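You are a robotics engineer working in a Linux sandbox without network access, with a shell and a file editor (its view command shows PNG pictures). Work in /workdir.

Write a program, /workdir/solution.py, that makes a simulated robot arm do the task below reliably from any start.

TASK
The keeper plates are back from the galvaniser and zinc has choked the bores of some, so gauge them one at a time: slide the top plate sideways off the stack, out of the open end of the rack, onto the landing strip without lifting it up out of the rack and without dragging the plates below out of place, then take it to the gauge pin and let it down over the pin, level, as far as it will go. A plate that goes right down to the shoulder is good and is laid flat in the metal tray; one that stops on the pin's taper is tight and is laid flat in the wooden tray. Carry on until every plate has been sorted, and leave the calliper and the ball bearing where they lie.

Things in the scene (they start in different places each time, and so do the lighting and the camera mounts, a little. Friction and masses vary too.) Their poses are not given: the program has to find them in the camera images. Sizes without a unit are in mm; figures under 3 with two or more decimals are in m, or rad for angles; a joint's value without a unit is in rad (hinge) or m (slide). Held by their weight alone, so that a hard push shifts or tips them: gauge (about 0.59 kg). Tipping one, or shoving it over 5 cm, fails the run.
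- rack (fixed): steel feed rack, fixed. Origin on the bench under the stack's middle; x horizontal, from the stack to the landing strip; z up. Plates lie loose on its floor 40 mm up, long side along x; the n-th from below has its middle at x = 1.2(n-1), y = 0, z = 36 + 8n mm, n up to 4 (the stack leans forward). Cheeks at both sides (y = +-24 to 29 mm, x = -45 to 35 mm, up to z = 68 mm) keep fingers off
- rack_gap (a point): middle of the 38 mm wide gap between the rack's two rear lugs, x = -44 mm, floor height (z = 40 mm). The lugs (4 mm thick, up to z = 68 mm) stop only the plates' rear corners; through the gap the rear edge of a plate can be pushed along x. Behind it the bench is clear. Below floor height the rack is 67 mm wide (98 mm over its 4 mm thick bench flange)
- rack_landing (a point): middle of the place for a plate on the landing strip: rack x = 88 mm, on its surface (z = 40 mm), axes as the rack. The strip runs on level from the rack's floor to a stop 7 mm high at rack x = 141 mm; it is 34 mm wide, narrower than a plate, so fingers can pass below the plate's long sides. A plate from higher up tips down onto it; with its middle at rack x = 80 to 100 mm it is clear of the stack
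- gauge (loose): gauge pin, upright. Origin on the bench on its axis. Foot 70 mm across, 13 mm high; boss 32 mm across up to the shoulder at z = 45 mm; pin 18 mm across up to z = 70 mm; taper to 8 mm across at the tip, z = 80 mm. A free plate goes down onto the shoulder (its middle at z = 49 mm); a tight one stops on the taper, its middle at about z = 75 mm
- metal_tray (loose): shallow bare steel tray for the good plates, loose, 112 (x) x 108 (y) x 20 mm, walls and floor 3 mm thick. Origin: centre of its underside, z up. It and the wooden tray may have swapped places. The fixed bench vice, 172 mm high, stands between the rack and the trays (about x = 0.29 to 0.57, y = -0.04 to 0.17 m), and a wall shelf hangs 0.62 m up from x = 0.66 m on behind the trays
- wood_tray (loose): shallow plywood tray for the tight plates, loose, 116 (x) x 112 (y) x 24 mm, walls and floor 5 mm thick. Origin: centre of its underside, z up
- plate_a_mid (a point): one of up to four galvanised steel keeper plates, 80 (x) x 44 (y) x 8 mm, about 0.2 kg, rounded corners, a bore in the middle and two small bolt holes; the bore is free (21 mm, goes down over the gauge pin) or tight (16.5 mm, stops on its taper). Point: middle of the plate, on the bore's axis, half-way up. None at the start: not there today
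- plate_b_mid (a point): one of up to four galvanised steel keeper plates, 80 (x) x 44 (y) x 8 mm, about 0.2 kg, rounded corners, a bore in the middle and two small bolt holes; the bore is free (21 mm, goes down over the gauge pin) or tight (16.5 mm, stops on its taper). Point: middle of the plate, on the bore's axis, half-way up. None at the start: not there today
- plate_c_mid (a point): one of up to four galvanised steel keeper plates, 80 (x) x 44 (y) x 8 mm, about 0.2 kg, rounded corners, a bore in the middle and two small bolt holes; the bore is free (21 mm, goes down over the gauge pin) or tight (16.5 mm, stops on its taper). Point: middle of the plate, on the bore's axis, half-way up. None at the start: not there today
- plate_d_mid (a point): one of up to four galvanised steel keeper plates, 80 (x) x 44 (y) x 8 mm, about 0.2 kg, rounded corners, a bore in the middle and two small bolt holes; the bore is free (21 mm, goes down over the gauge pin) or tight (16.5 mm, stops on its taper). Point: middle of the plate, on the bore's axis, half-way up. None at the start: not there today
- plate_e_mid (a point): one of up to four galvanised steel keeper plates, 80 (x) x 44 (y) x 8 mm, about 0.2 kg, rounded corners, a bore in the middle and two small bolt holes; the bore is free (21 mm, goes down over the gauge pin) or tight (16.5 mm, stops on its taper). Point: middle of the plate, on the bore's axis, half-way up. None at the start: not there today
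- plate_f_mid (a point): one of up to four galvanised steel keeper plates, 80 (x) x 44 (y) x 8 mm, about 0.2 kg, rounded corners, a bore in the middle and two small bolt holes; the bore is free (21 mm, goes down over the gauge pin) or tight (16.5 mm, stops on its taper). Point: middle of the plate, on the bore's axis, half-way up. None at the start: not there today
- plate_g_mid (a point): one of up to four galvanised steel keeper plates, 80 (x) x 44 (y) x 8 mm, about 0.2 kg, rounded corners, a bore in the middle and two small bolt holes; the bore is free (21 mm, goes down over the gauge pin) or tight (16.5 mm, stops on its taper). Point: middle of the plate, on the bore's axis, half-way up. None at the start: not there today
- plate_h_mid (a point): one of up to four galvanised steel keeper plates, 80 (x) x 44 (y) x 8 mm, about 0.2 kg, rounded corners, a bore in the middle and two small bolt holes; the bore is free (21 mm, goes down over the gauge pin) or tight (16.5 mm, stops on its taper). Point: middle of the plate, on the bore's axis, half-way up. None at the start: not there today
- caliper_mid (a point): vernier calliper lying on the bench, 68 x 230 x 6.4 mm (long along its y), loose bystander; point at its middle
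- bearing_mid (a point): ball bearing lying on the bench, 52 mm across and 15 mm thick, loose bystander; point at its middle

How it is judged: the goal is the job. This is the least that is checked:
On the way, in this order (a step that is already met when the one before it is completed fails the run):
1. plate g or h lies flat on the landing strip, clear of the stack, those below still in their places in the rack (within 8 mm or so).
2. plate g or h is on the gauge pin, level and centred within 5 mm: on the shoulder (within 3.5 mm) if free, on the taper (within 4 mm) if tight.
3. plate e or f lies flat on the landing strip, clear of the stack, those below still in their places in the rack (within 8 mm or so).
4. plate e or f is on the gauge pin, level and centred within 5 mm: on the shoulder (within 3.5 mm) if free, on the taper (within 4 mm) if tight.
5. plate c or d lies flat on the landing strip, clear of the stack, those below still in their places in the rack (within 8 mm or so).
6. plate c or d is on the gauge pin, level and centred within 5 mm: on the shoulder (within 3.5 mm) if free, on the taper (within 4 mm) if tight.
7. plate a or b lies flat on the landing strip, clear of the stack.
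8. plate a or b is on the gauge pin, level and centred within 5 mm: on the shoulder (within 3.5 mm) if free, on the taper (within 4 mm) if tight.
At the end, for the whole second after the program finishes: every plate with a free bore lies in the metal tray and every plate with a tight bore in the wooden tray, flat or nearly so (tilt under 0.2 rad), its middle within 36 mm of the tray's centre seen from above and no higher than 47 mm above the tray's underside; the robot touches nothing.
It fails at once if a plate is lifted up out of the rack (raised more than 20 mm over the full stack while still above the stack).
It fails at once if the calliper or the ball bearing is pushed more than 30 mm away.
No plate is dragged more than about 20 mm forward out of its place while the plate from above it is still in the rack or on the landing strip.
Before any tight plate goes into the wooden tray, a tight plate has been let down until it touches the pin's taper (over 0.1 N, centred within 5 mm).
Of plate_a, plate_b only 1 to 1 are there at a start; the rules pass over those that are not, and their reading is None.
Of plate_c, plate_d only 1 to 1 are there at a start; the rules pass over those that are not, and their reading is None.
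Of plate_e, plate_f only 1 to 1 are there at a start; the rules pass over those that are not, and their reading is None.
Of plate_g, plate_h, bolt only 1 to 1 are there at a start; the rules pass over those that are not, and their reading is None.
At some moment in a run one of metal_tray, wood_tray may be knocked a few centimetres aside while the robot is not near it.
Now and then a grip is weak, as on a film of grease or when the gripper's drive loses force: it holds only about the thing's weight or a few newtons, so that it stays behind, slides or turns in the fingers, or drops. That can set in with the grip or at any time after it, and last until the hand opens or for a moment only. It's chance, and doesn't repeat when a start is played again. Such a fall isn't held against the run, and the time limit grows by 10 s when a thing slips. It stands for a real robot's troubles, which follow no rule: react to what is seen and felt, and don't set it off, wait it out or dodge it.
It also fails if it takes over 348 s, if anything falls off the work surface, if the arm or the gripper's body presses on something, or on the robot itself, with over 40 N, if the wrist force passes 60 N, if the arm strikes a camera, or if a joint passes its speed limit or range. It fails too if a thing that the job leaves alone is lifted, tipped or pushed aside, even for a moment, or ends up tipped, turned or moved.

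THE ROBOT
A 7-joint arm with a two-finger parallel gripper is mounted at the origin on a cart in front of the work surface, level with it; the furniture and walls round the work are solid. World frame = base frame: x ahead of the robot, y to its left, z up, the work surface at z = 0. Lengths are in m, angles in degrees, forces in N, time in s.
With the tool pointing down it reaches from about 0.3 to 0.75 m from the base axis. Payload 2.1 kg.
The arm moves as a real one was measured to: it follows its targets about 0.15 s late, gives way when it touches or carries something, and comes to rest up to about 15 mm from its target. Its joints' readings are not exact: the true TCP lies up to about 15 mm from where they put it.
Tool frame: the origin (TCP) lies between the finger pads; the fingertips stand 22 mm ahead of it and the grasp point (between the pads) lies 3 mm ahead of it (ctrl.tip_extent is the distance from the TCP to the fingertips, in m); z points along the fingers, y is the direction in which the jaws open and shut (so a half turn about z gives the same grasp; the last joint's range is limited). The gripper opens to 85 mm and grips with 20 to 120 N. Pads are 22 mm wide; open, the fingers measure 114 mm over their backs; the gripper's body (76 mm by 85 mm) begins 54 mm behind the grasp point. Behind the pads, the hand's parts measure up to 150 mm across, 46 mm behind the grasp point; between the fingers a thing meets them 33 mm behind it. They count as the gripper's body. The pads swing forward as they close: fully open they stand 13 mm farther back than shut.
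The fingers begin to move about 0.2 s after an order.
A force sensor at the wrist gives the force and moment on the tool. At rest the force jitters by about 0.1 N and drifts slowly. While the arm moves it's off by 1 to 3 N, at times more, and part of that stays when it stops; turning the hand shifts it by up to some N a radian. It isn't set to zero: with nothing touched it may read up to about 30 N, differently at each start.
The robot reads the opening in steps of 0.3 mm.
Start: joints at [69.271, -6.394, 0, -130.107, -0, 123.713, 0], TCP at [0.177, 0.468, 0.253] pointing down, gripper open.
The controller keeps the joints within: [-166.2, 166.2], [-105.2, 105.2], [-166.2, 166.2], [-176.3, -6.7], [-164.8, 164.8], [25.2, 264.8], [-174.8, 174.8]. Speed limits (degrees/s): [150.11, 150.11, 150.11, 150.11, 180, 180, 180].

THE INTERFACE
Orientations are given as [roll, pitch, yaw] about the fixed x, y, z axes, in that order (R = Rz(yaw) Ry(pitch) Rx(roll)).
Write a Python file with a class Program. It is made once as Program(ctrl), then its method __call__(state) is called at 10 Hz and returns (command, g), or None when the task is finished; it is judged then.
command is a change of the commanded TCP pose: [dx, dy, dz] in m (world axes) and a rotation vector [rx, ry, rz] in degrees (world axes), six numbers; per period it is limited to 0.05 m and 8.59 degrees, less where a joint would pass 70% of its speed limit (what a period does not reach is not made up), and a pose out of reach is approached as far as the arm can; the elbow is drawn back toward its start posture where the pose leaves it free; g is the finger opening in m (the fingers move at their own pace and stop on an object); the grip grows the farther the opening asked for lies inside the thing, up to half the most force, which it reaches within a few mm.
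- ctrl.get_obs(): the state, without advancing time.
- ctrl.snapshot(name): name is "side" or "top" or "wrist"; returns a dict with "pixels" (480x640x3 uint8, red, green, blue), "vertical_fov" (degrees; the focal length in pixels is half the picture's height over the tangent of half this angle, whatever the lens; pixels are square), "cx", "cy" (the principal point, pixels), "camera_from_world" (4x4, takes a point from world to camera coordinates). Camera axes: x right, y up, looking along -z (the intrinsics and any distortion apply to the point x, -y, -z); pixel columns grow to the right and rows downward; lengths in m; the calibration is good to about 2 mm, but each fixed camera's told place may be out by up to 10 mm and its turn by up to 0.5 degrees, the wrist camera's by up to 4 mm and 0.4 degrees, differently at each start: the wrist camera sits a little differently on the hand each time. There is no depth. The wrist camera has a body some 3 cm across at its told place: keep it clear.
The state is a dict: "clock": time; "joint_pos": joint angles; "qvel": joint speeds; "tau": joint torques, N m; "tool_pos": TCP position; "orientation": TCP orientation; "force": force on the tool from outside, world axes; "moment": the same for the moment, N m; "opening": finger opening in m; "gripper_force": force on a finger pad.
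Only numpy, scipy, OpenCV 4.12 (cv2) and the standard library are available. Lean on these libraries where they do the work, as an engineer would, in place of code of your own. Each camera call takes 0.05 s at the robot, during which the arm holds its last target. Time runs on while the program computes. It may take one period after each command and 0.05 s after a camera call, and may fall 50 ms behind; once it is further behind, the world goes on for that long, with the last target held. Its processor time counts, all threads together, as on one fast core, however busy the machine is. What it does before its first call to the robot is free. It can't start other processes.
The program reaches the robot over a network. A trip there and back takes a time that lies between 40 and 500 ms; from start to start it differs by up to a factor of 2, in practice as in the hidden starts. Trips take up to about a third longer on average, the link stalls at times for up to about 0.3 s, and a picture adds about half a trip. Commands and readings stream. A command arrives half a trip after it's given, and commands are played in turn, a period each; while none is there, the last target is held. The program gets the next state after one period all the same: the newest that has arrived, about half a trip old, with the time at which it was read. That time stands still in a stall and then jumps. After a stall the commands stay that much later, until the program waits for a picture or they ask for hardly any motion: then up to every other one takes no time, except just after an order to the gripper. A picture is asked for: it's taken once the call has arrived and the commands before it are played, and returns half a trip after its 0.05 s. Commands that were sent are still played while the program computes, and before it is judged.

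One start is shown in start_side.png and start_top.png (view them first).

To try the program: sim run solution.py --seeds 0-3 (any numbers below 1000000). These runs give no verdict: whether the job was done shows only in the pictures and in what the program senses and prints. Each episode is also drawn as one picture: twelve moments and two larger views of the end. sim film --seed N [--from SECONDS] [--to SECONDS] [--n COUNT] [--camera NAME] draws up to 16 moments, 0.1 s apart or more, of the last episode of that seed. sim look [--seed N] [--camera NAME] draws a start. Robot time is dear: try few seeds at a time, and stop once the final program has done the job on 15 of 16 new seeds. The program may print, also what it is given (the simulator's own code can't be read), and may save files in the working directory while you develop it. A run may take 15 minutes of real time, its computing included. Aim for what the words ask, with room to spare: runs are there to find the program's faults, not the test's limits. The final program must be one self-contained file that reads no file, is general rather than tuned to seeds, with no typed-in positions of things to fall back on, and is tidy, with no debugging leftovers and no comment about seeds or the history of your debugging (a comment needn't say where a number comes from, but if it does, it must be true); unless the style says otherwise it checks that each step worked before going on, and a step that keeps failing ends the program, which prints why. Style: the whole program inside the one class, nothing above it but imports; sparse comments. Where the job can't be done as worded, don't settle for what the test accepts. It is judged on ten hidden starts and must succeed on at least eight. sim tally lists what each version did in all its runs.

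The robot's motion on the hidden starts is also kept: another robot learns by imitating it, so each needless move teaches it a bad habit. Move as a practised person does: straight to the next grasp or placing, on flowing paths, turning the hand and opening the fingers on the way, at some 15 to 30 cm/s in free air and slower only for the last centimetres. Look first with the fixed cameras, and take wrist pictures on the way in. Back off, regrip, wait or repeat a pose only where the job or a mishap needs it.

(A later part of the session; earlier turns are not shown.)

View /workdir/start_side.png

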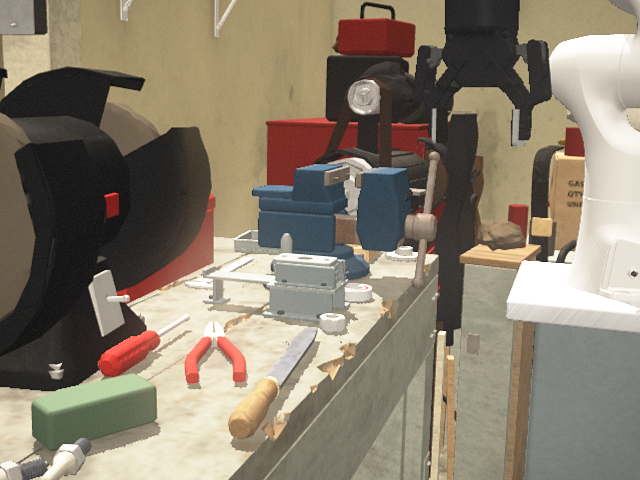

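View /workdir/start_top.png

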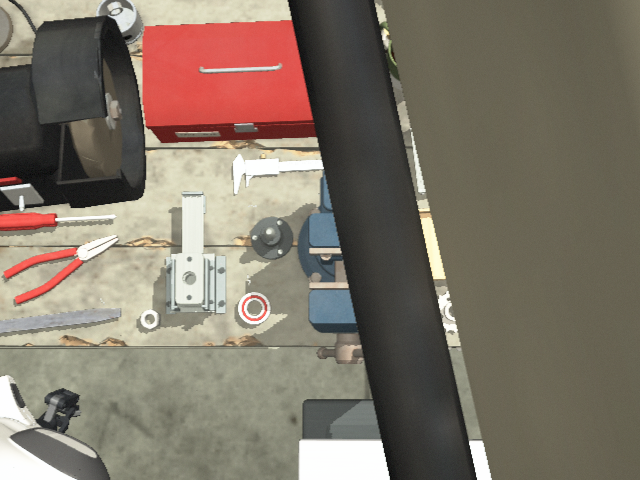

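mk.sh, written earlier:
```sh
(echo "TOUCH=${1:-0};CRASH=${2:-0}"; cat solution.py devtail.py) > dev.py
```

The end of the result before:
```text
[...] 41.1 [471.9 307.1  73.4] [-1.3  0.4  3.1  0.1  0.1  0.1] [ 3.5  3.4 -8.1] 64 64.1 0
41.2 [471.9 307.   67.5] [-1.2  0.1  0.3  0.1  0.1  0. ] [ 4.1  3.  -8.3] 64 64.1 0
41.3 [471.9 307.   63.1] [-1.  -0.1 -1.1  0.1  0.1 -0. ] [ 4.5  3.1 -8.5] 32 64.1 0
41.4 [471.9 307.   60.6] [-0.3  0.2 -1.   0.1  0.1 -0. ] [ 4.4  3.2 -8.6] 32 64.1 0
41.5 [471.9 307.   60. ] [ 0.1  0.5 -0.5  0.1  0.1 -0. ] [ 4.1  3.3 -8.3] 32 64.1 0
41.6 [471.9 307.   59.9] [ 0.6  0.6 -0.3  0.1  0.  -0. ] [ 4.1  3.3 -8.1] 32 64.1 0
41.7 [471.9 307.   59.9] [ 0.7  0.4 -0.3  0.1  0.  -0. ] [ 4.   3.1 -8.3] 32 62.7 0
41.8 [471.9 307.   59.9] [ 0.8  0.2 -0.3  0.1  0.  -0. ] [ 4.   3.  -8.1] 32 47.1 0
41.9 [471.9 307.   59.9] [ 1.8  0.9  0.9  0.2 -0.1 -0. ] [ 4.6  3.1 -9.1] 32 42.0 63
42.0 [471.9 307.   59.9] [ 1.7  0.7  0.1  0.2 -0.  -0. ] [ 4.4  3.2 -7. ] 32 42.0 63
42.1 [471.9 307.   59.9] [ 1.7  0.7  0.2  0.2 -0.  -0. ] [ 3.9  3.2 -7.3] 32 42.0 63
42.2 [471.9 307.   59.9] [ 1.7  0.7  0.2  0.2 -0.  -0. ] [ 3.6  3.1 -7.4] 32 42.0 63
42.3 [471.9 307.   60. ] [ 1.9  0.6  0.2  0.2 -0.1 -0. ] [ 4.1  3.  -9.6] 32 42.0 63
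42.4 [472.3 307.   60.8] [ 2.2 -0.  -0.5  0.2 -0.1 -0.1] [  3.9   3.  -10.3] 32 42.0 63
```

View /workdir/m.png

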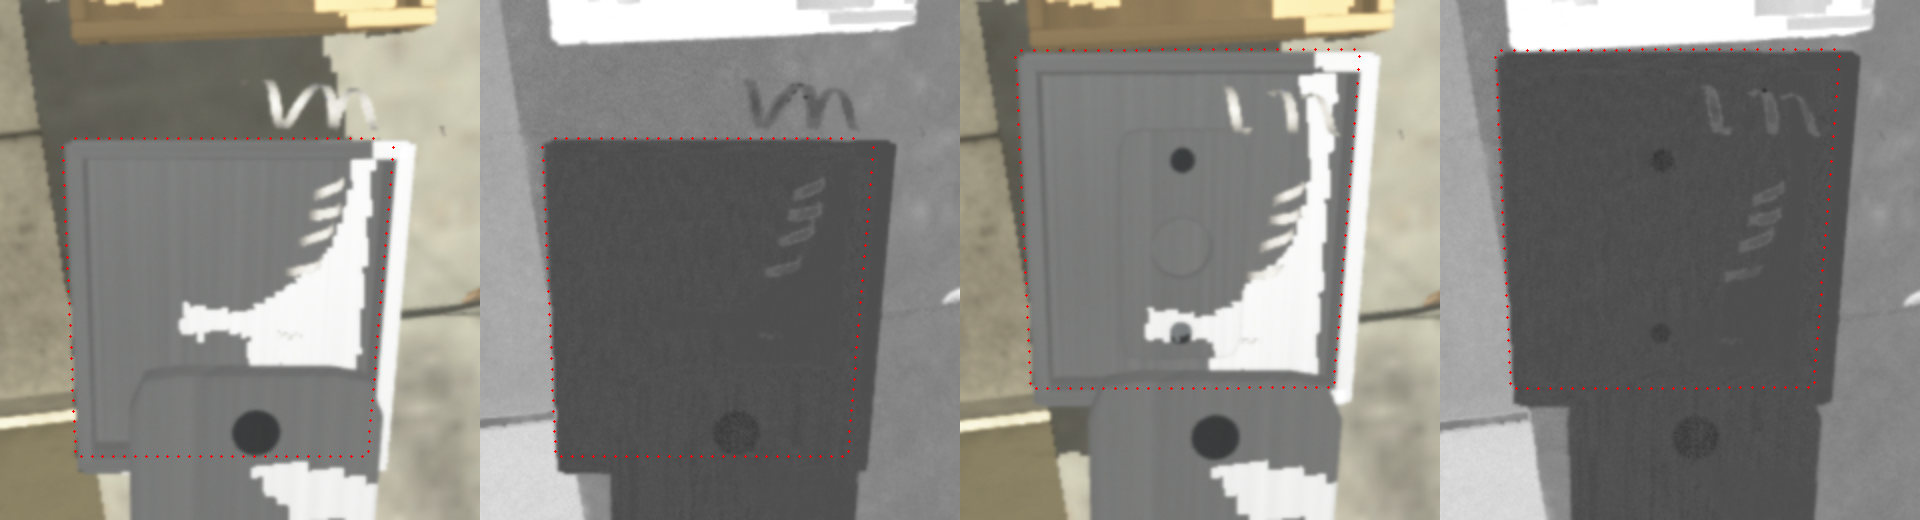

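```bash
cd /workdir; python3 - <<'E'
s=open('solution.py').read()
a=s.index("        def follow(amount):"); b=s.index("        command *= min")
s=s[:a]+'''        inertia = (self.JOINT_INERTIA * np.eye(7) + self.TOOL_MASS * J[:3].T @ J[:3]) / self.DT ** 2

        def follow(amount):
            dq = motion + amount * swivel
            pace = (dq + self.last_dq) / 2
            slide = np.clip(self.slide + np.clip(pace / 4e-4, -1.2, 1.2), -1, 1)
            torque = self.FRICTION * slide + damper @ pace + inertia @ (dq - self.last_dq) + J[2] * self.load
            return dq, slide, give @ (torque - self.SAG)

        self.elbow -= self.ELBOW_GAIN * swivel[2] * (self.q[2] + swivel[2] * self.elbow)
        amount = brentq(lambda a: swivel @ follow(a)[2] + a - self.elbow, -1, 1, xtol=1e-6)
        self.last_dq, self.slide, lead = follow(amount)
        command = self.twist(self.kinematics(self.q + lead)[0], self.target)
        self.elbow -= amount
        self.q = self.q + self.last_dq
'''+s[b:]
s=s.replace("/ self.DT\n\n        inertia","/ self.DT\n        inertia").replace("    LAG = 0.1\n","    JOINT_INERTIA, TOOL_MASS = 0.13, 3.5\n").replace("        self.slide = np.zeros(7)\n","        self.slide = np.zeros(7)\n        self.last_dq = np.zeros(7)\n")
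s=s.replace("(112, 108, 20, 3, -1)","(119, 115, 20, 3, -1)").replace(".040 < self.state",".039 < self.state")
open('solution.py','w').write(s)
E
sh mk.sh 1 0; sim run dev.py --seeds 1-3 | grep -v -e "^    gauge" -e "^    tray"
```

```text
seed 1: ran (52.45 s, 0.88 s of it while the program computed)
  peaks (forces smoothed over 0.04 s; joint_speed as a share of its limit): {'wrist_N': 13.31, 'joint_speed': 0.42}
  printed:
      3.0 key 138948 n 4 calib [ -0.    5.4   0.1  -3.6  16.4   5.5  -0.2   1.5   2.   -0.4  -1.9  -0.3  -0.9 388.4 334.1  90.4] [120, 172] ['metal', 'wood']
      6.0 lower True z 93.6 dxy [-1.1  1. ] held False F [-1.3 -1.2  4.7]
      6.0 touch -0.4314504546591713
     11.8 lower True z 61.8 dxy [-0.1  0.2] held False F [-1.4 -1.4  5.1]
     11.8 touch -0.24511563950230242
     18.3 push y -1.3..-0.5 z 1.7..4.2 plate [83.5 -0.4 43.9 -0.1 -0.2 -0.4] top [ 2.1 -1.8 59.2 -0.1  0.  -0.2]
     24.2 lower True z 73.6 dxy [-1.7  0.9] held [ -2.8  -0.2 -16.9  -0.   -0.4  -0.2] F [-3.5 -0.7 12.5]
     29.7 lower True z 9.2 dxy [1.  0.2] held [ -3.   -0.1 -16.6  -0.1  -0.2  -0.2] F [-2.7  0.5 10.4]
    Plate 4 laid in the wood tray
     37.5 push y -1.5..-0.1 z 1.6..3.9 plate [82.9 -0.6 44.2 -0.1 -0.2  0.3] top None
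     44.4 lower True z 48.8 dxy [-0.7  0.4] held [ -1.6  -0.2 -16.7  -0.1  -0.4  -0. ] F [-2.5 -2.2  8.9]
     50.0 lower True z 5.6 dxy [ 2.8 -0.6] held [ -1.    0.1 -18.   -0.2  -1.3  -0.1] F [-2.3  0.  13. ]
    Traceback (most recent call last):
      File "/workdir/dev.py", line 570, in __call__
        try: r=super().__call__(st)
               ~~~~~~~~~~~~~~~~^^^^
      File "/workdir/dev.py", line 59, in __call__
        return next(self.job, None)
      File "/workdir/dev.py", line 442, in run
        yield from self.lay(kind, count, top)
      File "/workdir/dev.py", line 554, in lay
        start = self.push_start(count, top)
      File "/workdir/dev.py", line 473, in push_start
        rear = np.linalg.solve(self.matrix(self.rack()), [*top[:3], 1])[0] - .04
                                                           ~~~^^^^
    TypeError: 'NoneType' object is not subscriptable
seed 2: ran (90.67 s, 1.12 s of it while the program computed)
  peaks (forces smoothed over 0.04 s; joint_speed as a share of its limit): {'wrist_N': 14.6, 'joint_speed': 0.44}
  printed:
      3.2 key 145918 n 4 calib [  -0.     4.1    0.1   -3.7   25.2   -2.2   -0.1    3.    -1.2    0.6    2.7    0.4    1.3  376.2  320.4 -123.9] [148, 197] ['metal', 'wood']
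      6.3 lower True z 93.5 dxy [-1.2  0.9] held False F [-1.  -0.7  4.3]
      6.3 touch -0.5446079668763038
     11.9 lower True z 61.7 dxy [0.  0.3] held False F [-1.4 -1.3  4. ]
     11.9 touch -0.2551480895515712
     18.6 push y -1.0..0.6 z 1.5..4.0 plate [84.1  0.  43.6  0.1 -0.   0.4] top [ 2.9  0.1 58.7  0.   0.1  0.4]
     25.8 lower True z 48.0 dxy [-0.   1.4] held [ -1.7   0.  -17.1   0.   -0.4  -0.1] F [-1.5 -0.2  7.9]
     31.7 lower True z 5.5 dxy [ 1.  -0.5] held [ -1.3   0.3 -18.    0.2  -1.   -0.2] F [-2.2  0.1  8.2]
    Plate 4 laid in the metal tray
     39.9 push y -1.1..0.2 z 1.5..3.7 plate [83.9 -0.6 43.1  0.1 -0.1 -0.1] top [ 1.9 -0.3 50.7 -0.   0.1 -0.3]
     46.0 lower True z 73.3 dxy [-0.5  0.6] held [ -0.9   0.  -17.3  -0.   -0.4  -0.1] F [-2.  -1.4  9.6]
     51.4 lower True z 10.2 dxy [ 1.9 -0.8] held [ -0.5   0.3 -18.    0.   -0.9  -0.2] F [-3.5  0.5 14.5]
    Plate 3 laid in the wood tray
     59.0 push y -0.5..-0.1 z 1.6..3.1 plate [83.1 -0.6 43.4  0.1 -0.1  0.3] top [ 0.5  0.1 42.8 -0.   0.  -0.1]
     64.9 lower True z 73.2 dxy [-0.5  0.5] held [ -1.1   0.  -17.3   0.   -0.5  -0.1] F [-2.4 -0.6  9.6]
     70.3 lower True z 15.9 dxy [ 2.9 -1.1] held [ -1.2   0.1 -17.3   0.   -0.3  -0.1] F [-2.3  0.2 11.4]
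    Plate 2 laid in the wood tray
     78.1 push y -1.5..-0.2 z 1.1..1.3 plate [87.7 -0.7 43.3  0.1 -0.1 -0. ] top 
     85.7 lower True z 64.6 dxy [-0.5  0.4] held [ -1.    0.  -16.6  -0.   -0.4  -0.1] F [-0.1  0.2  1. ]
    try: r=super().__call__(st)
               ~~~~~~~~~~~~~~~~^^^^
      File "/workdir/dev.py", line 59, in __call__
        return next(self.job, None)
      File "/workdir/dev.py", line 442, in run
        yield from self.lay(kind, count, top)
      File "/workdir/dev.py", line 541, in lay
        yield from self.move((self.carrying(tray, .1, tray[5]), self.FAST), (self.carrying(tray, rest + .025, tray[5]), .18),
                              ~~~~~~~~~~~~~^^^^^^^^^^^^^^^^^^^
      File "/workdir/dev.py", line 505, in carrying
        return self.beside(np.r_[place[:5], yaw], -self.held[0], -self.held[1], z - self.held[2])
                                                   ~~~~~~~~~^^^
    TypeError: 'NoneType' object is not subscriptable
seed 3: ran (33.0 s, 0.81 s of it while the program computed)
  peaks (forces smoothed over 0.04 s; joint_speed as a share of its limit): {'wrist_N': 10.81, 'joint_speed': 0.41}
  printed:
      2.9 key 132508 n 4 calib [ -0.    4.   -0.3  -3.8  35.4  -1.5  -0.1  -0.3  -0.8  -1.2  -2.5   0.6  -2.5 369.1 320.2 -16.2] [127, 170] ['metal', 'wood']
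      6.0 lower True z 93.5 dxy [-1.   0.7] held False F [-0.6 -1.1  4.8]
      6.0 touch -0.5491880011851136
     11.7 lower True z 61.8 dxy [0.  0.1] held False F [-0.7 -1.2  4.4]
     11.7 touch -0.24474093873760872
     18.4 push y -0.8..0.2 z 1.8..4.4 plate [84.8 -1.2 43.9  0.   0.   0.8] top None
     24.9 lower True z 48.3 dxy [ 0.8 -0.7] held [ -1.5  -0.1 -16.7  -0.1   0.1   0. ] F [-1.6 -1.1  8.5]
     30.7 lower True z 6.8 dxy [1.3 0.1] held [ -1.7  -0.  -16.6  -0.1  -0.    0. ] F [-2.4 -0.  10.5]
    Traceback (most recent call last):
      File "/workdir/dev.py", line 570, in __call__
        try: r=super().__call__(st)
               ~~~~~~~~~~~~~~~~^^^^
      File "/workdir/dev.py", line 59, in __call__
        return next(self.job, None)
      File "/workdir/dev.py", line 442, in run
        yield from self.lay(kind, count, top)
      File "/workdir/dev.py", line 554, in lay
        start = self.push_start(count, top)
      File "/workdir/dev.py", line 473, in push_start
        rear = np.linalg.solve(self.matrix(self.rack()), [*top[:3], 1])[0] - .04
                                                           ~~~^^^^
    TypeError: 'NoneType' object is not subscriptable
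seed 1 drawn, picture: /workdir/pics/film_9_1.png
seed 2 drawn, picture: /workdir/pics/film_9_2.png
seed 3 drawn, picture: /workdir/pics/film_9_3.png
3 run
```

```bash
cd /workdir; python3 trk.py 145918 79.5 89 4 2; python3 show.py 132508 3; mv m.png m2.png;  python3 show.py 145918 5 12 13 14 16; python3 -c "
import cv2
a=cv2.imread('m.png');a[480:,1280:]=cv2.imread('m2.png');cv2.imwrite('m.png',a)"; sim film --seed 2 --from 81 --to 88 --n 12 --camera wrist
```

View /workdir/m.png

```text
79.7 [463.1 308.8  59.9] [ 1.2  0.2 -0.7  0.   0.1  0.1] [-0.8 -1.7 -7. ] 32 48.5 0
79.9 [463.1 308.8  59.9] [ 2.   0.5 -0.2  0.1  0.   0. ] [-1.2 -2.1 -5.5] 32 42.0 62
80.1 [463.1 308.8  59.9] [ 2.1  0.5 -0.2  0.1  0.   0. ] [-1.1 -1.9 -5.7] 32 42.0 62
80.3 [463.6 308.8  60.8] [ 1.9  0.4 -1.   0.1  0.  -0. ] [-0.9 -2.2 -8.9] 32 42.0 62
80.5 [466.1 308.4  70.5] [ 0.8  0.1 -9.4  0.1 -0.  -0.2] [-0.4 -2.3 -9.7] 32 42.0 62
80.7 [470.1 306.6  96.7] [  1.1   0.9 -19.4   0.    0.    0.2] [ -0.9  -1.9 -10.8] 32 42.0 62
80.9 [486.4 292.6 113.9] [-7.9  8.  -8.7  0.1  0.   3.2] [-0.3 -1.6 -7.9] 32 42.0 62
81.1 [510.5 271.1 118.3] [ 12.4 -10.8   0.1   0.1   0.3  -3.7] [-1.6 -1.8 -8.4] 32 42.0 62
81.7 [521.1 261.7 119.9] [ 1.9 -1.4 -1.3  0.1  0.3 -0.7] [-0.9 -1.7 -9.3] 32 42.0 62
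81.9 [521.5 261.1 120. ] [ 1.5 -0.8 -1.4  0.1  0.3 -0.6] [-0.9 -1.7 -9.5] 32 42.0 62
82.1 [519.1 255.2 119.6] [ 2.8  2.1 -1.8 -0.1  0.3  0.6] [ -1.3  -0.5 -10.1] 32 42.0 62
82.3 [512.7 239.5 118.6] [ 2.7  1.5 -2.3 -0.2  0.2  1.3] [-1.  -1.8 -8.3] 32 42.0 62
82.5 [505.8 222.3 117.3] [ 1.5 -1.6 -0.8 -0.1  0.2  0.3] [-1.3 -3.2 -9.2] 32 42.0 62
82.7 [501.3 211.3 112.8] [ 0.3 -1.3  1.3  0.   0.2  0.3] [-1.8 -1.2 -8.5] 32 42.0 62
82.9 [500.7 209.8 104.5] [-0.8 -2.5  2.8  0.   0.2 -0.4] [-0.9 -1.7 -9.2] 32 42.0 62
83.1 [500.7 209.8 100.7] [-1.1 -2.  -1.2 -0.1  0.1 -0.2] [-1.2 -1.9 -9.2] 32 42.0 62
83.3 [500.7 209.8  98.1] [-1.4 -0.7 -0.2 -0.1  0.1 -0.1] [-1.2 -1.5 -9.2] 32 42.0 62
83.5 [500.7 209.8  93.1] [-1.3 -0.5  1.3 -0.1  0.1 -0.1] [-0.9 -1.6 -8.9] 32 42.0 62
83.7 [500.7 209.8  88.1] [-0.6  0.6  2.   0.1  0.1 -0. ] [-2.8 -1.6 -2.9] 32 42.0 63
83.9 [500.7 209.8  83.1] [-0.6  0.5  6.9  0.1  0.2 -0.1] [-3.3 -2.2 -1.2] 32 42.0 63
84.1 [500.7 209.8  78.1] [-0.6  0.4 10.9  0.1  0.3 -0.1] [-3.3 -2.4  1.3] 32 42.0 65
84.2 [500.7 209.8  77. ] [-0.5  0.4  9.8  0.1  0.3 -0.1] [-3.  -2.9  1.2] 32 42.0 69
84.5 [500.7 209.8  76. ] [-0.5  0.4 10.4  0.1  0.2 -0. ] [-3.  -3.2  1.7] 32 42.0 70
84.7 [500.7 209.8  73.8] [-0.5  0.4 11.3  0.2  0.1  0.1] [-2.8 -3.1  1.8] 32 42.0 72
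84.9 [500.7 209.8  73.4] [-0.5  0.5 10.3  0.1 -0.   0.2] [-2.9 -3.   1.7] 32 42.0 75
85.1 [500.7 209.8  72.1] [-0.5  0.5 11.4  0.1 -0.1  0.2] [-2.8 -2.8  2. ] 32 42.0 75
85.3 [500.7 209.8  70.6] [-0.5  0.4 11.5  0.1 -0.1  0.2] [-3.  -2.8  2.4] 32 42.0 78
85.5 [500.7 209.8  70.5] [-0.5  0.4 10.9  0.1 -0.1  0.2] [-3.3 -3.1  2.7] 32 42.0 79
85.7 [500.7 209.8  69.1] [-0.5  0.4 12.1  0.1 -0.1  0.2] [-3.1 -2.9  2.6] 32 42.0 80
85.9 [500.7 209.8  68.4] [-0.5  0.4 11.6  0.1 -0.1  0.2] [-3.4 -2.9  2.8] 32 42.0 82
86.1 [500.7 209.8  68.5] [-0.5  0.4 11.1  0.1 -0.1  0.2] [-3.2 -3.1  2.5] 32 42.0 83
86.3 [500.7 209.8  74.7] [-0.4  0.4  5.2  0.2 -0.1  0.2] [-2.  -2.1 -2.7] 32 42.0 82
86.5 [500.7 209.8  92.1] [-0.8  0.3 -9.5  0.1 -0.1  0.2] [ -0.8  -1.9 -10.1] 32 42.0 82
86.7 [500.7 209.8 125.9] [  0.9   1.  -22.   -0.2  -0.2  -1. ] [ -0.8  -3.  -10. ] 32 42.0 82
86.9 [500.7 208.9 173.8] [  1.6   1.4 -21.3  -0.2  -0.2  -1.4] [-0.4 -1.6 -8.9] 32 42.0 82
87.1 [500.7 191.2 209.6] [-1.   8.7 -9.9 -0.2 -0.2 -2.9] [-1.4 -0.7 -8.7] 32 42.0 82
87.3 [498.9 149.5 223.7] [ 1.1 15.  -0.8 -0.3 -0.1 -3.9] [ 0.1  0.2 -8.5] 32 42.0 82
87.5 [491.8 101.4 225.7] [ 1.4 16.5  0.3 -0.4  0.2 -3.2] [-1.2 -1.  -8.6] 32 42.0 82
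87.7 [482.9  52.3 224.5] [ 2.4 19.3  1.9 -0.1  0.  -3.4] [-0.7 -1.9 -9. ] 32 42.0 82
87.9 [473.9   3.1 223.2] [ 1.9 17.2  1.8  0.1 -0.2 -3. ] [ -1.   -1.6 -10.5] 32 42.0 82
88.1 [466.7 -40.8 213.9] [ 1.2 16.7  8.3  0.2 -0.3 -2.5] [-0.7 -2.6 -8.4] 32 42.0 82
picture: /workdir/pics/part_0_2.png
```

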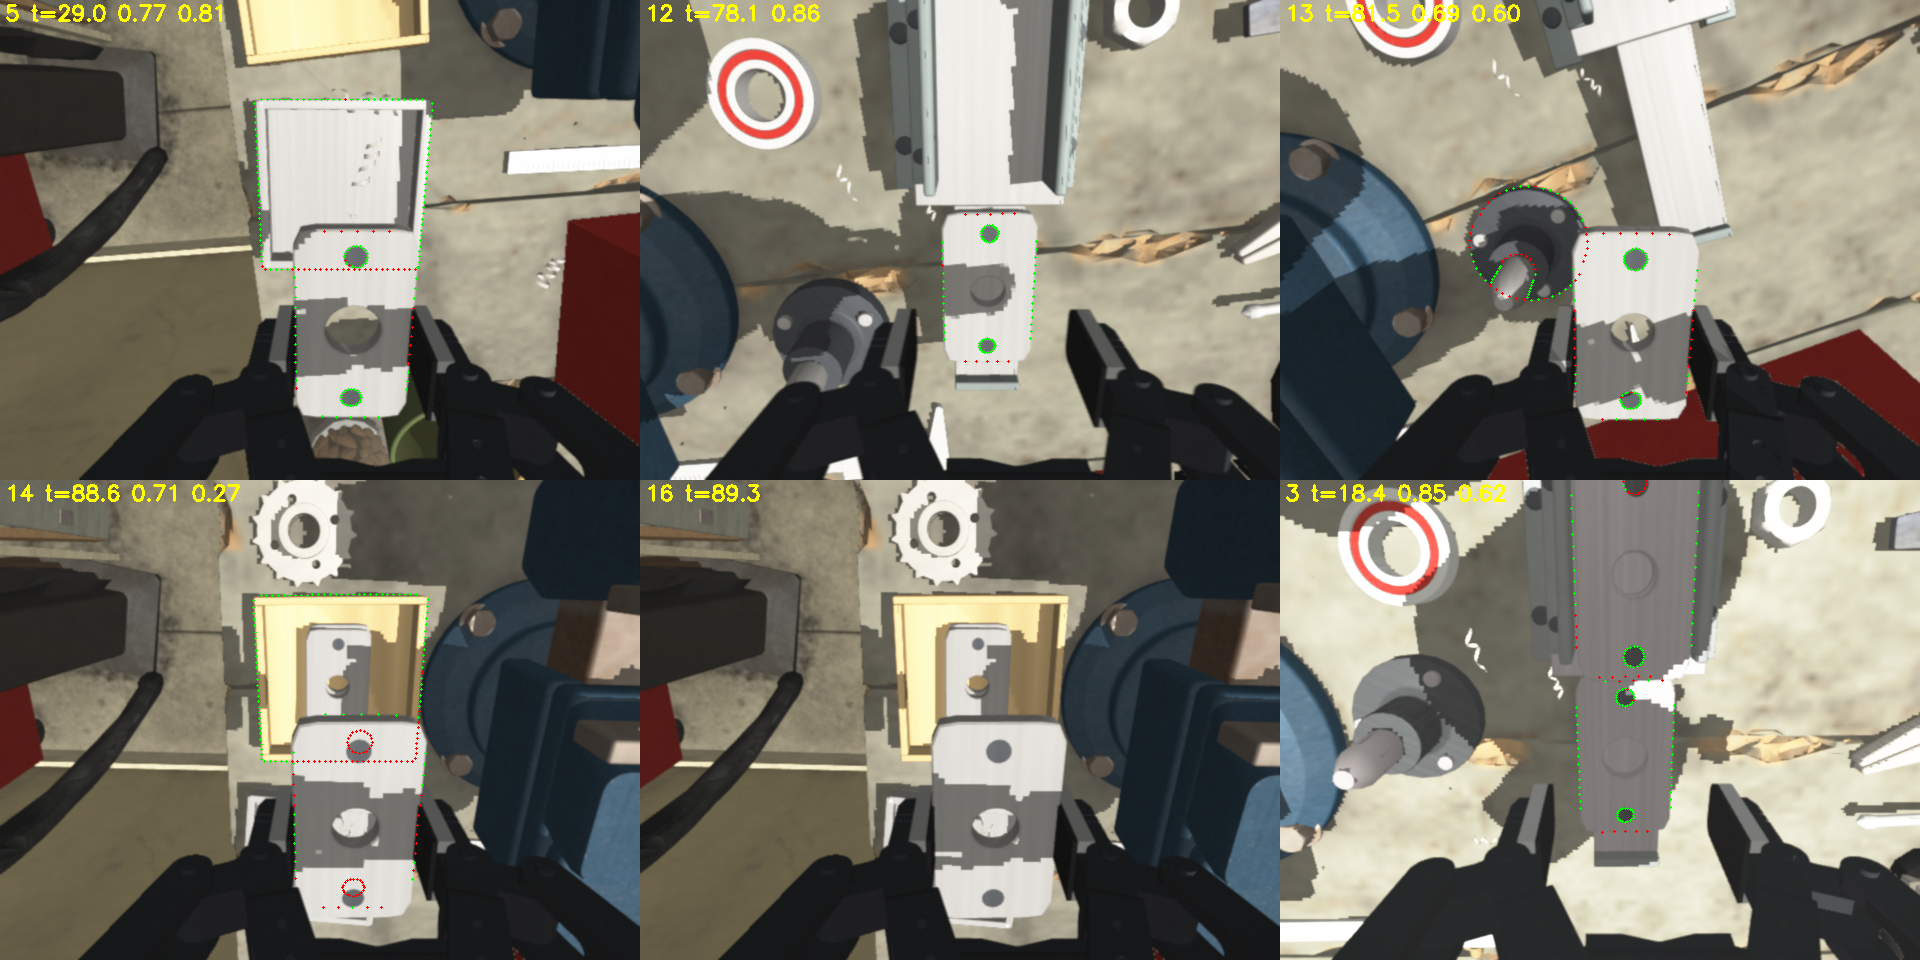

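```bash
cd /workdir; cat > idn8.py <<'E'
import idn4
from idn4 import *
def prep2(f):
    L,P=pickle.load(open(f,'rb'))
    L2=[(l[0],l[5][:3,3],l[5][:3,:3],l[3]) for l in L];pickle.dump((L2,[(0,0,0,p['k']) for p in P]),open('/tmp/tmp.pkl','wb'))
    d=prep('/tmp/tmp.pkl');F=np.array([l[0]['force'] for l in L]);hold=np.array([l[0]['gripper_force']>30 for l in L]);z=np.array([l[2][2] for l in L]);g=np.array([l[0]['opening'] for l in L])
    dz=F[:,2]-np.median(F[~hold,2])+2*hold
    con=((dz>2.2)&(z<.11))|(hold&(z<.063));con=np.convolve(con,np.ones(3),'same')>0
    d['con']=np.interp(d['T'],d['t'],con*1.)>0;d['hold']=np.interp(d['T'],d['t'],hold*1.);d['w']=~con*np.where(z<.11,1.,.4);return d
src=open('idn4.py').read()
src=src[src.index('def sim('):src.index("if __name__")].replace("+X[:,21:28]+","+X[:,21:28]-J[2]*(2+X[:,28:29])*d.get('hold',0*T)[k]+").replace("q=q+v*dt;out.append(q)","q=q+v*dt\n        if 'con' in d and d['con'][k]: q=np.tile(d['qm'][k],(B,1));v=v*0\n        out.append(q)").replace("    return np.concatenate([ec,30*e.transpose(1,0,2)[:,:,2:3]],2)","    return np.concatenate([ec,30*e.transpose(1,0,2)[:,:,2:3]],2)*d.get('w',np.full(len(e),.6))[:,None]")
exec(src)
D=[prep2(f) for f in sorted(glob.glob('log/r_*'))]+[prep(f) for f in sorted(glob.glob('log/p2_*'))]
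x=np.load('log/x.npy');dl=[np.full(d['seg'].max()+1,.29) for d in D]
src=open('idn4.py').read();src=src[src.index("  for it in range(20)"):].replace('range(20)','range(14)').replace("log/x.npy","log/x2.npy").replace("print(it,","it in(0,13) and print(it,").replace(",dl);",");")
exec('if 1:\n'+src)
E
time OMP_NUM_THREADS=1 python3 idn8.py
```

```text
0 [2.48 0.83 1.54 0.16 0.2  0.38 0.08] [0.45 0.34 0.39 0.08 0.06 0.18 0.03]
0 [0.85 0.7  1.35 0.27 0.25 0.25 0.25] [0.33 0.26 0.4  0.07 0.08 0.16 0.09]
0 [3.27 4.31 6.44 0.22 0.31 0.9  0.3 ] [0.6  0.49 0.64 0.09 0.11 0.19 0.07]
0 [2.64 3.34 4.95 0.21 0.3  0.88 0.34] [0.5  0.39 0.56 0.09 0.11 0.16 0.09]
0 [1.97 1.24 0.87 0.12 0.14 1.03 0.12] [0.32 0.33 0.25 0.07 0.08 0.21 0.05]
0 [0.54 0.64 0.26 0.14 0.11 0.23 0.14] [0.39 0.52 0.15 0.1  0.07 0.19 0.09]
13 [2.32 0.61 1.42 0.14 0.16 0.21 0.1 ] [0.24 0.25 0.3  0.06 0.05 0.11 0.03]
13 [0.75 0.59 1.03 0.18 0.23 0.25 0.17] [0.24 0.24 0.34 0.07 0.07 0.13 0.06]
13 [1.59 1.42 2.65 0.19 0.31 0.34 0.18] [0.31 0.29 0.46 0.08 0.08 0.11 0.06]
13 [0.99 0.63 1.78 0.17 0.29 0.45 0.19] [0.29 0.25 0.5  0.07 0.07 0.11 0.06]
13 [0.66 0.54 0.36 0.09 0.13 0.32 0.11] [0.24 0.22 0.15 0.04 0.07 0.16 0.06]
13 [0.55 0.61 0.28 0.15 0.13 0.24 0.18] [0.34 0.49 0.19 0.09 0.09 0.16 0.11]
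[[121.233  51.625  92.642  50.624  36.141  25.616  13.072]
 [  5.427   8.632   5.4     6.656   3.063   1.838   1.382]
 [  0.778   1.138   0.645   0.897   0.79    0.885   0.495]
 [  0.068   1.714   0.02   -0.651  -0.121   0.104  -0.076]] [  0.613  -0.     -0.     -0.      3.395   0.108   0.071 270.1   272.545 599.198   0.816   3.513   9.804   8.66   12.695  20.07    1.18    1.54    1.191]

real	1m29.040s
user	1m28.710s
sys	0m0.280s
```

```bash
cd /workdir; cat > idn9.py <<'E'
s=open('idn8.py').read();exec(s[:s.index('D=[prep2')])
f='log/r_145918.pkl';d=prep2(f);L,P=pickle.load(open(f,'rb'))
X=np.array([np.load('log/x.npy'),np.load('log/x2.npy')]);d['con'][:]=False;d['w'][:]=1
E=sim(d,X,np.full((2,d['seg'].max()+1),.27))
for i,l in enumerate(L):
    t=l[0]['clock']
    if 74.6<t<77.6 or 36.4<t<39.3 and i%2: print('%.1f'%t,l[2][:3]*1e3,'goal z %.1f'%(L[i-4][1][2]*1e3),E[:,i,2],l[0]['qvel'][[0,1,2,3,5]],l[0]['force'])
E
python3 idn9.py
```

```text
36.4 [323.92 325.85 123.04] goal z 125.0 [1.5  1.09] [ 3.64 22.03 -2.01 10.68  6.04] [-0.43 -1.36 -9.32]
36.6 [325.07 329.72 118.69] goal z 122.0 [2.14 1.63] [ 7.71 -1.92 -6.13 -0.   -0.05] [-0.78 -2.39 -7.11]
36.8 [324.02 330.72 119.02] goal z 104.5 [-14.71 -17.15] [ 7.22  0.11 -6.99 -5.52  7.2 ] [-0.31 -1.21 -6.47]
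37.0 [321.61 326.57 107.64] goal z 88.4 [-18.74 -20.48] [ 6.56 10.68 -7.61 -5.27 16.78] [-0.88 -2.03 -6.16]
37.2 [321.43 326.22  87.77] goal z 82.2 [-5.69 -6.14] [ 6.03 12.09 -7.46 -0.01 10.91] [-0.82 -1.79 -7.86]
37.4 [321.32 326.12  79.48] goal z 81.8 [2.11 1.87] [ 5.9   1.43 -5.77 -0.05  1.67] [-1.01 -1.75 -7.24]
37.6 [321.89 325.82  79.25] goal z 81.8 [2.45 2.62] [ 2.46 -0.04 -3.81  0.23 -0.05] [-0.98 -2.37 -6.75]
37.8 [329.05 325.59  82.64] goal z 81.8 [-0.71 -0.3 ] [ 3.33  0.92 -5.68  5.03 -5.15] [-0.53 -2.2  -6.71]
38.0 [334.53 325.23  83.27] goal z 81.8 [-1.26 -0.88] [ 2.67  3.12 -5.74  4.36 -1.19] [-1.81 -2.38 -5.66]
38.2 [344.88 324.01  83.36] goal z 81.8 [-1.34 -0.82] [ 1.62  5.22 -7.44  7.78 -2.34] [-1.76 -2.66 -5.82]
38.4 [358.47 322.79  83.31] goal z 81.8 [-1.29 -0.84] [ 0.48  6.12 -6.33  9.4  -3.22] [-1.06 -2.32 -6.46]
38.6 [373.25 320.39  83.31] goal z 81.8 [-1.33 -0.93] [-0.    5.94 -7.09  9.17 -3.01] [-1.1  -1.41 -6.31]
38.8 [388.29 317.74  83.83] goal z 81.8 [-1.81 -1.37] [-0.09  5.26 -5.72  9.65 -3.55] [-1.45 -2.1  -5.53]
39.0 [402.52 316.2   85.52] goal z 84.0 [0.02 0.94] [-0.06  6.92 -5.39  8.59 -3.22] [-1.06 -2.21 -6.42]
39.2 [413.99 314.23  83.84] goal z 97.4 [11.47 12.93] [-0.07  4.24 -4.27 10.15 -6.4 ] [-0.93 -2.11 -7.72]
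74.7 [320.8  329.55 117.57] goal z 114.9 [-4.48 -6.2 ] [ 7.46  1.15 -7.82 -8.06 11.23] [-0.95 -1.4  -6.1 ]
74.8 [319.63 327.4  111.85] goal z 104.2 [ -8.29 -10.86] [ 7.19  7.98 -8.   -7.16 16.73] [-1.2  -1.67 -6.89]
74.9 [318.92 326.35 102.16] goal z 92.5 [-10.   -12.84] [ 7.27 16.   -8.84 -3.28 19.24] [-0.96 -1.37 -6.32]
75.0 [318.89 326.35  91.33] goal z 82.0 [ -8.7  -11.23] [ 7.21 19.71 -9.5   0.04 18.28] [-0.98 -2.17 -6.65]
75.1 [318.9  326.32  77.77] goal z 74.3 [-4.15 -5.95] [ 6.98 16.56 -9.27  0.02 15.04] [-0.47 -1.77 -6.63]
75.2 [318.74 326.09  69.3 ] goal z 69.4 [-0.46 -1.62] [ 6.83 10.29 -8.05  0.75  8.75] [-0.29 -2.44 -8.04]
75.3 [319.24 326.62  65.54] goal z 66.6 [0.99 0.39] [ 6.78  5.21 -6.94  3.19  1.99] [-0.75 -1.91 -6.88]
75.4 [320.54 327.99  64.89] goal z 65.9 [0.79 0.66] [ 5.67  0.74 -5.32  2.2   0.05] [-0.99 -1.95 -7.01]
75.5 [321.4  328.47  65.3 ] goal z 65.8 [0.37 0.37] [ 2.53 -0.08 -3.    0.6   0.06] [-0.84 -1.6  -7.18]
75.6 [322.16 327.87  65.3 ] goal z 65.8 [0.49 0.5 ] [ 1.43  0.03 -2.84  0.02  0.04] [-1.33 -2.2  -6.91]
75.6 [322.99 327.17  65.28] goal z 65.8 [0.57 0.6 ] [ 2.98  0.01 -4.31  0.4  -0.02] [-1.2  -2.02 -6.85]
75.8 [325.23 326.6   65.93] goal z 65.8 [-0.05  0.18] [ 4.05  0.08 -5.68  2.75 -3.47] [-1.66 -2.31 -7.2 ]
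75.9 [327.43 326.13  66.65] goal z 65.8 [-0.8  -0.48] [ 3.73  1.14 -5.73  3.7  -3.26] [-1.21 -1.69 -6.82]
76.0 [329.48 325.94  66.95] goal z 65.8 [-1.12 -0.79] [ 3.34  2.07 -5.8   4.07 -2.33] [-1.95 -2.3  -6.63]
76.1 [333.43 325.48  66.95] goal z 65.8 [-1.1  -0.78] [ 2.46  2.99 -6.    4.6  -1.42] [-1.65 -1.63 -6.37]
76.2 [338.3  324.87  67.  ] goal z 65.8 [-1.12 -0.77] [ 1.65  3.58 -6.23  5.9  -1.87] [-1.58 -1.18 -6.97]
76.3 [344.01 324.04  67.06] goal z 65.8 [-1.18 -0.78] [ 0.7   4.68 -6.45  7.51 -2.62] [-1.17 -1.8  -7.24]
76.4 [350.09 323.2   67.03] goal z 65.8 [-1.19 -0.74] [ 0.15  5.63 -6.32  8.8  -3.2 ] [-1.17 -1.78 -6.98]
76.5 [357.22 322.33  66.99] goal z 65.8 [-1.17 -0.7 ] [-0.03  5.81 -6.34  9.29 -3.35] [-1.65 -1.6  -6.49]
76.6 [365.07 321.33  66.99] goal z 65.8 [-1.18 -0.73] [-0.01  5.7  -6.15  9.23 -3.39] [-1.93 -2.06 -5.55]
76.7 [372.24 320.26  67.  ] goal z 65.8 [-1.18 -0.76] [ 0.01  5.64 -6.03  9.16 -3.32] [-1.87 -1.12 -5.76]
76.8 [378.19 319.29  67.01] goal z 65.8 [-1.2  -0.79] [-0.05  5.61 -6.    9.1  -3.36] [-1.27 -2.16 -6.53]
76.9 [386.51 317.88  67.02] goal z 65.8 [-1.22 -0.81] [-0.04  5.68 -5.85  9.33 -3.45] [-1.51 -2.09 -6.46]
77.0 [393.57 316.76  67.04] goal z 65.8 [-1.24 -0.83] [-0.02  5.73 -5.53  9.45 -3.59] [-1.15 -1.68 -6.5 ]
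77.1 [399.87 315.96  67.04] goal z 65.8 [-1.15 -0.7 ] [-0.06  5.85 -5.    9.68 -3.68] [-1.25 -1.67 -5.9 ]
77.1 [404.87 315.43  67.09] goal z 66.2 [-0.56 -0.  ] [-0.07  5.8  -4.66  9.65 -4.02] [-1.85 -2.53 -6.23]
77.3 [412.96 314.58  68.  ] goal z 69.6 [2.94 3.88] [-0.04  2.46 -3.76  8.57 -6.85] [-0.99 -1.73 -7.4 ]
77.4 [417.9  314.4   71.86] goal z 78.0 [6.68 8.58] [ -0.01  -2.3   -2.42   8.07 -10.22] [-0.27 -1.98 -7.92]
77.5 [421.54 314.59  78.06] goal z 88.8 [ 9.13 11.83] [ -0.06  -8.56  -2.13   5.99 -13.89] [-0.7 -2.1 -8.3]
77.6 [426.6  313.75  91.06] goal z 97.3 [6.25 8.93] [ -0.11 -11.36  -3.86   5.91 -15.  ] [-0.58 -1.87 -7.46]
```

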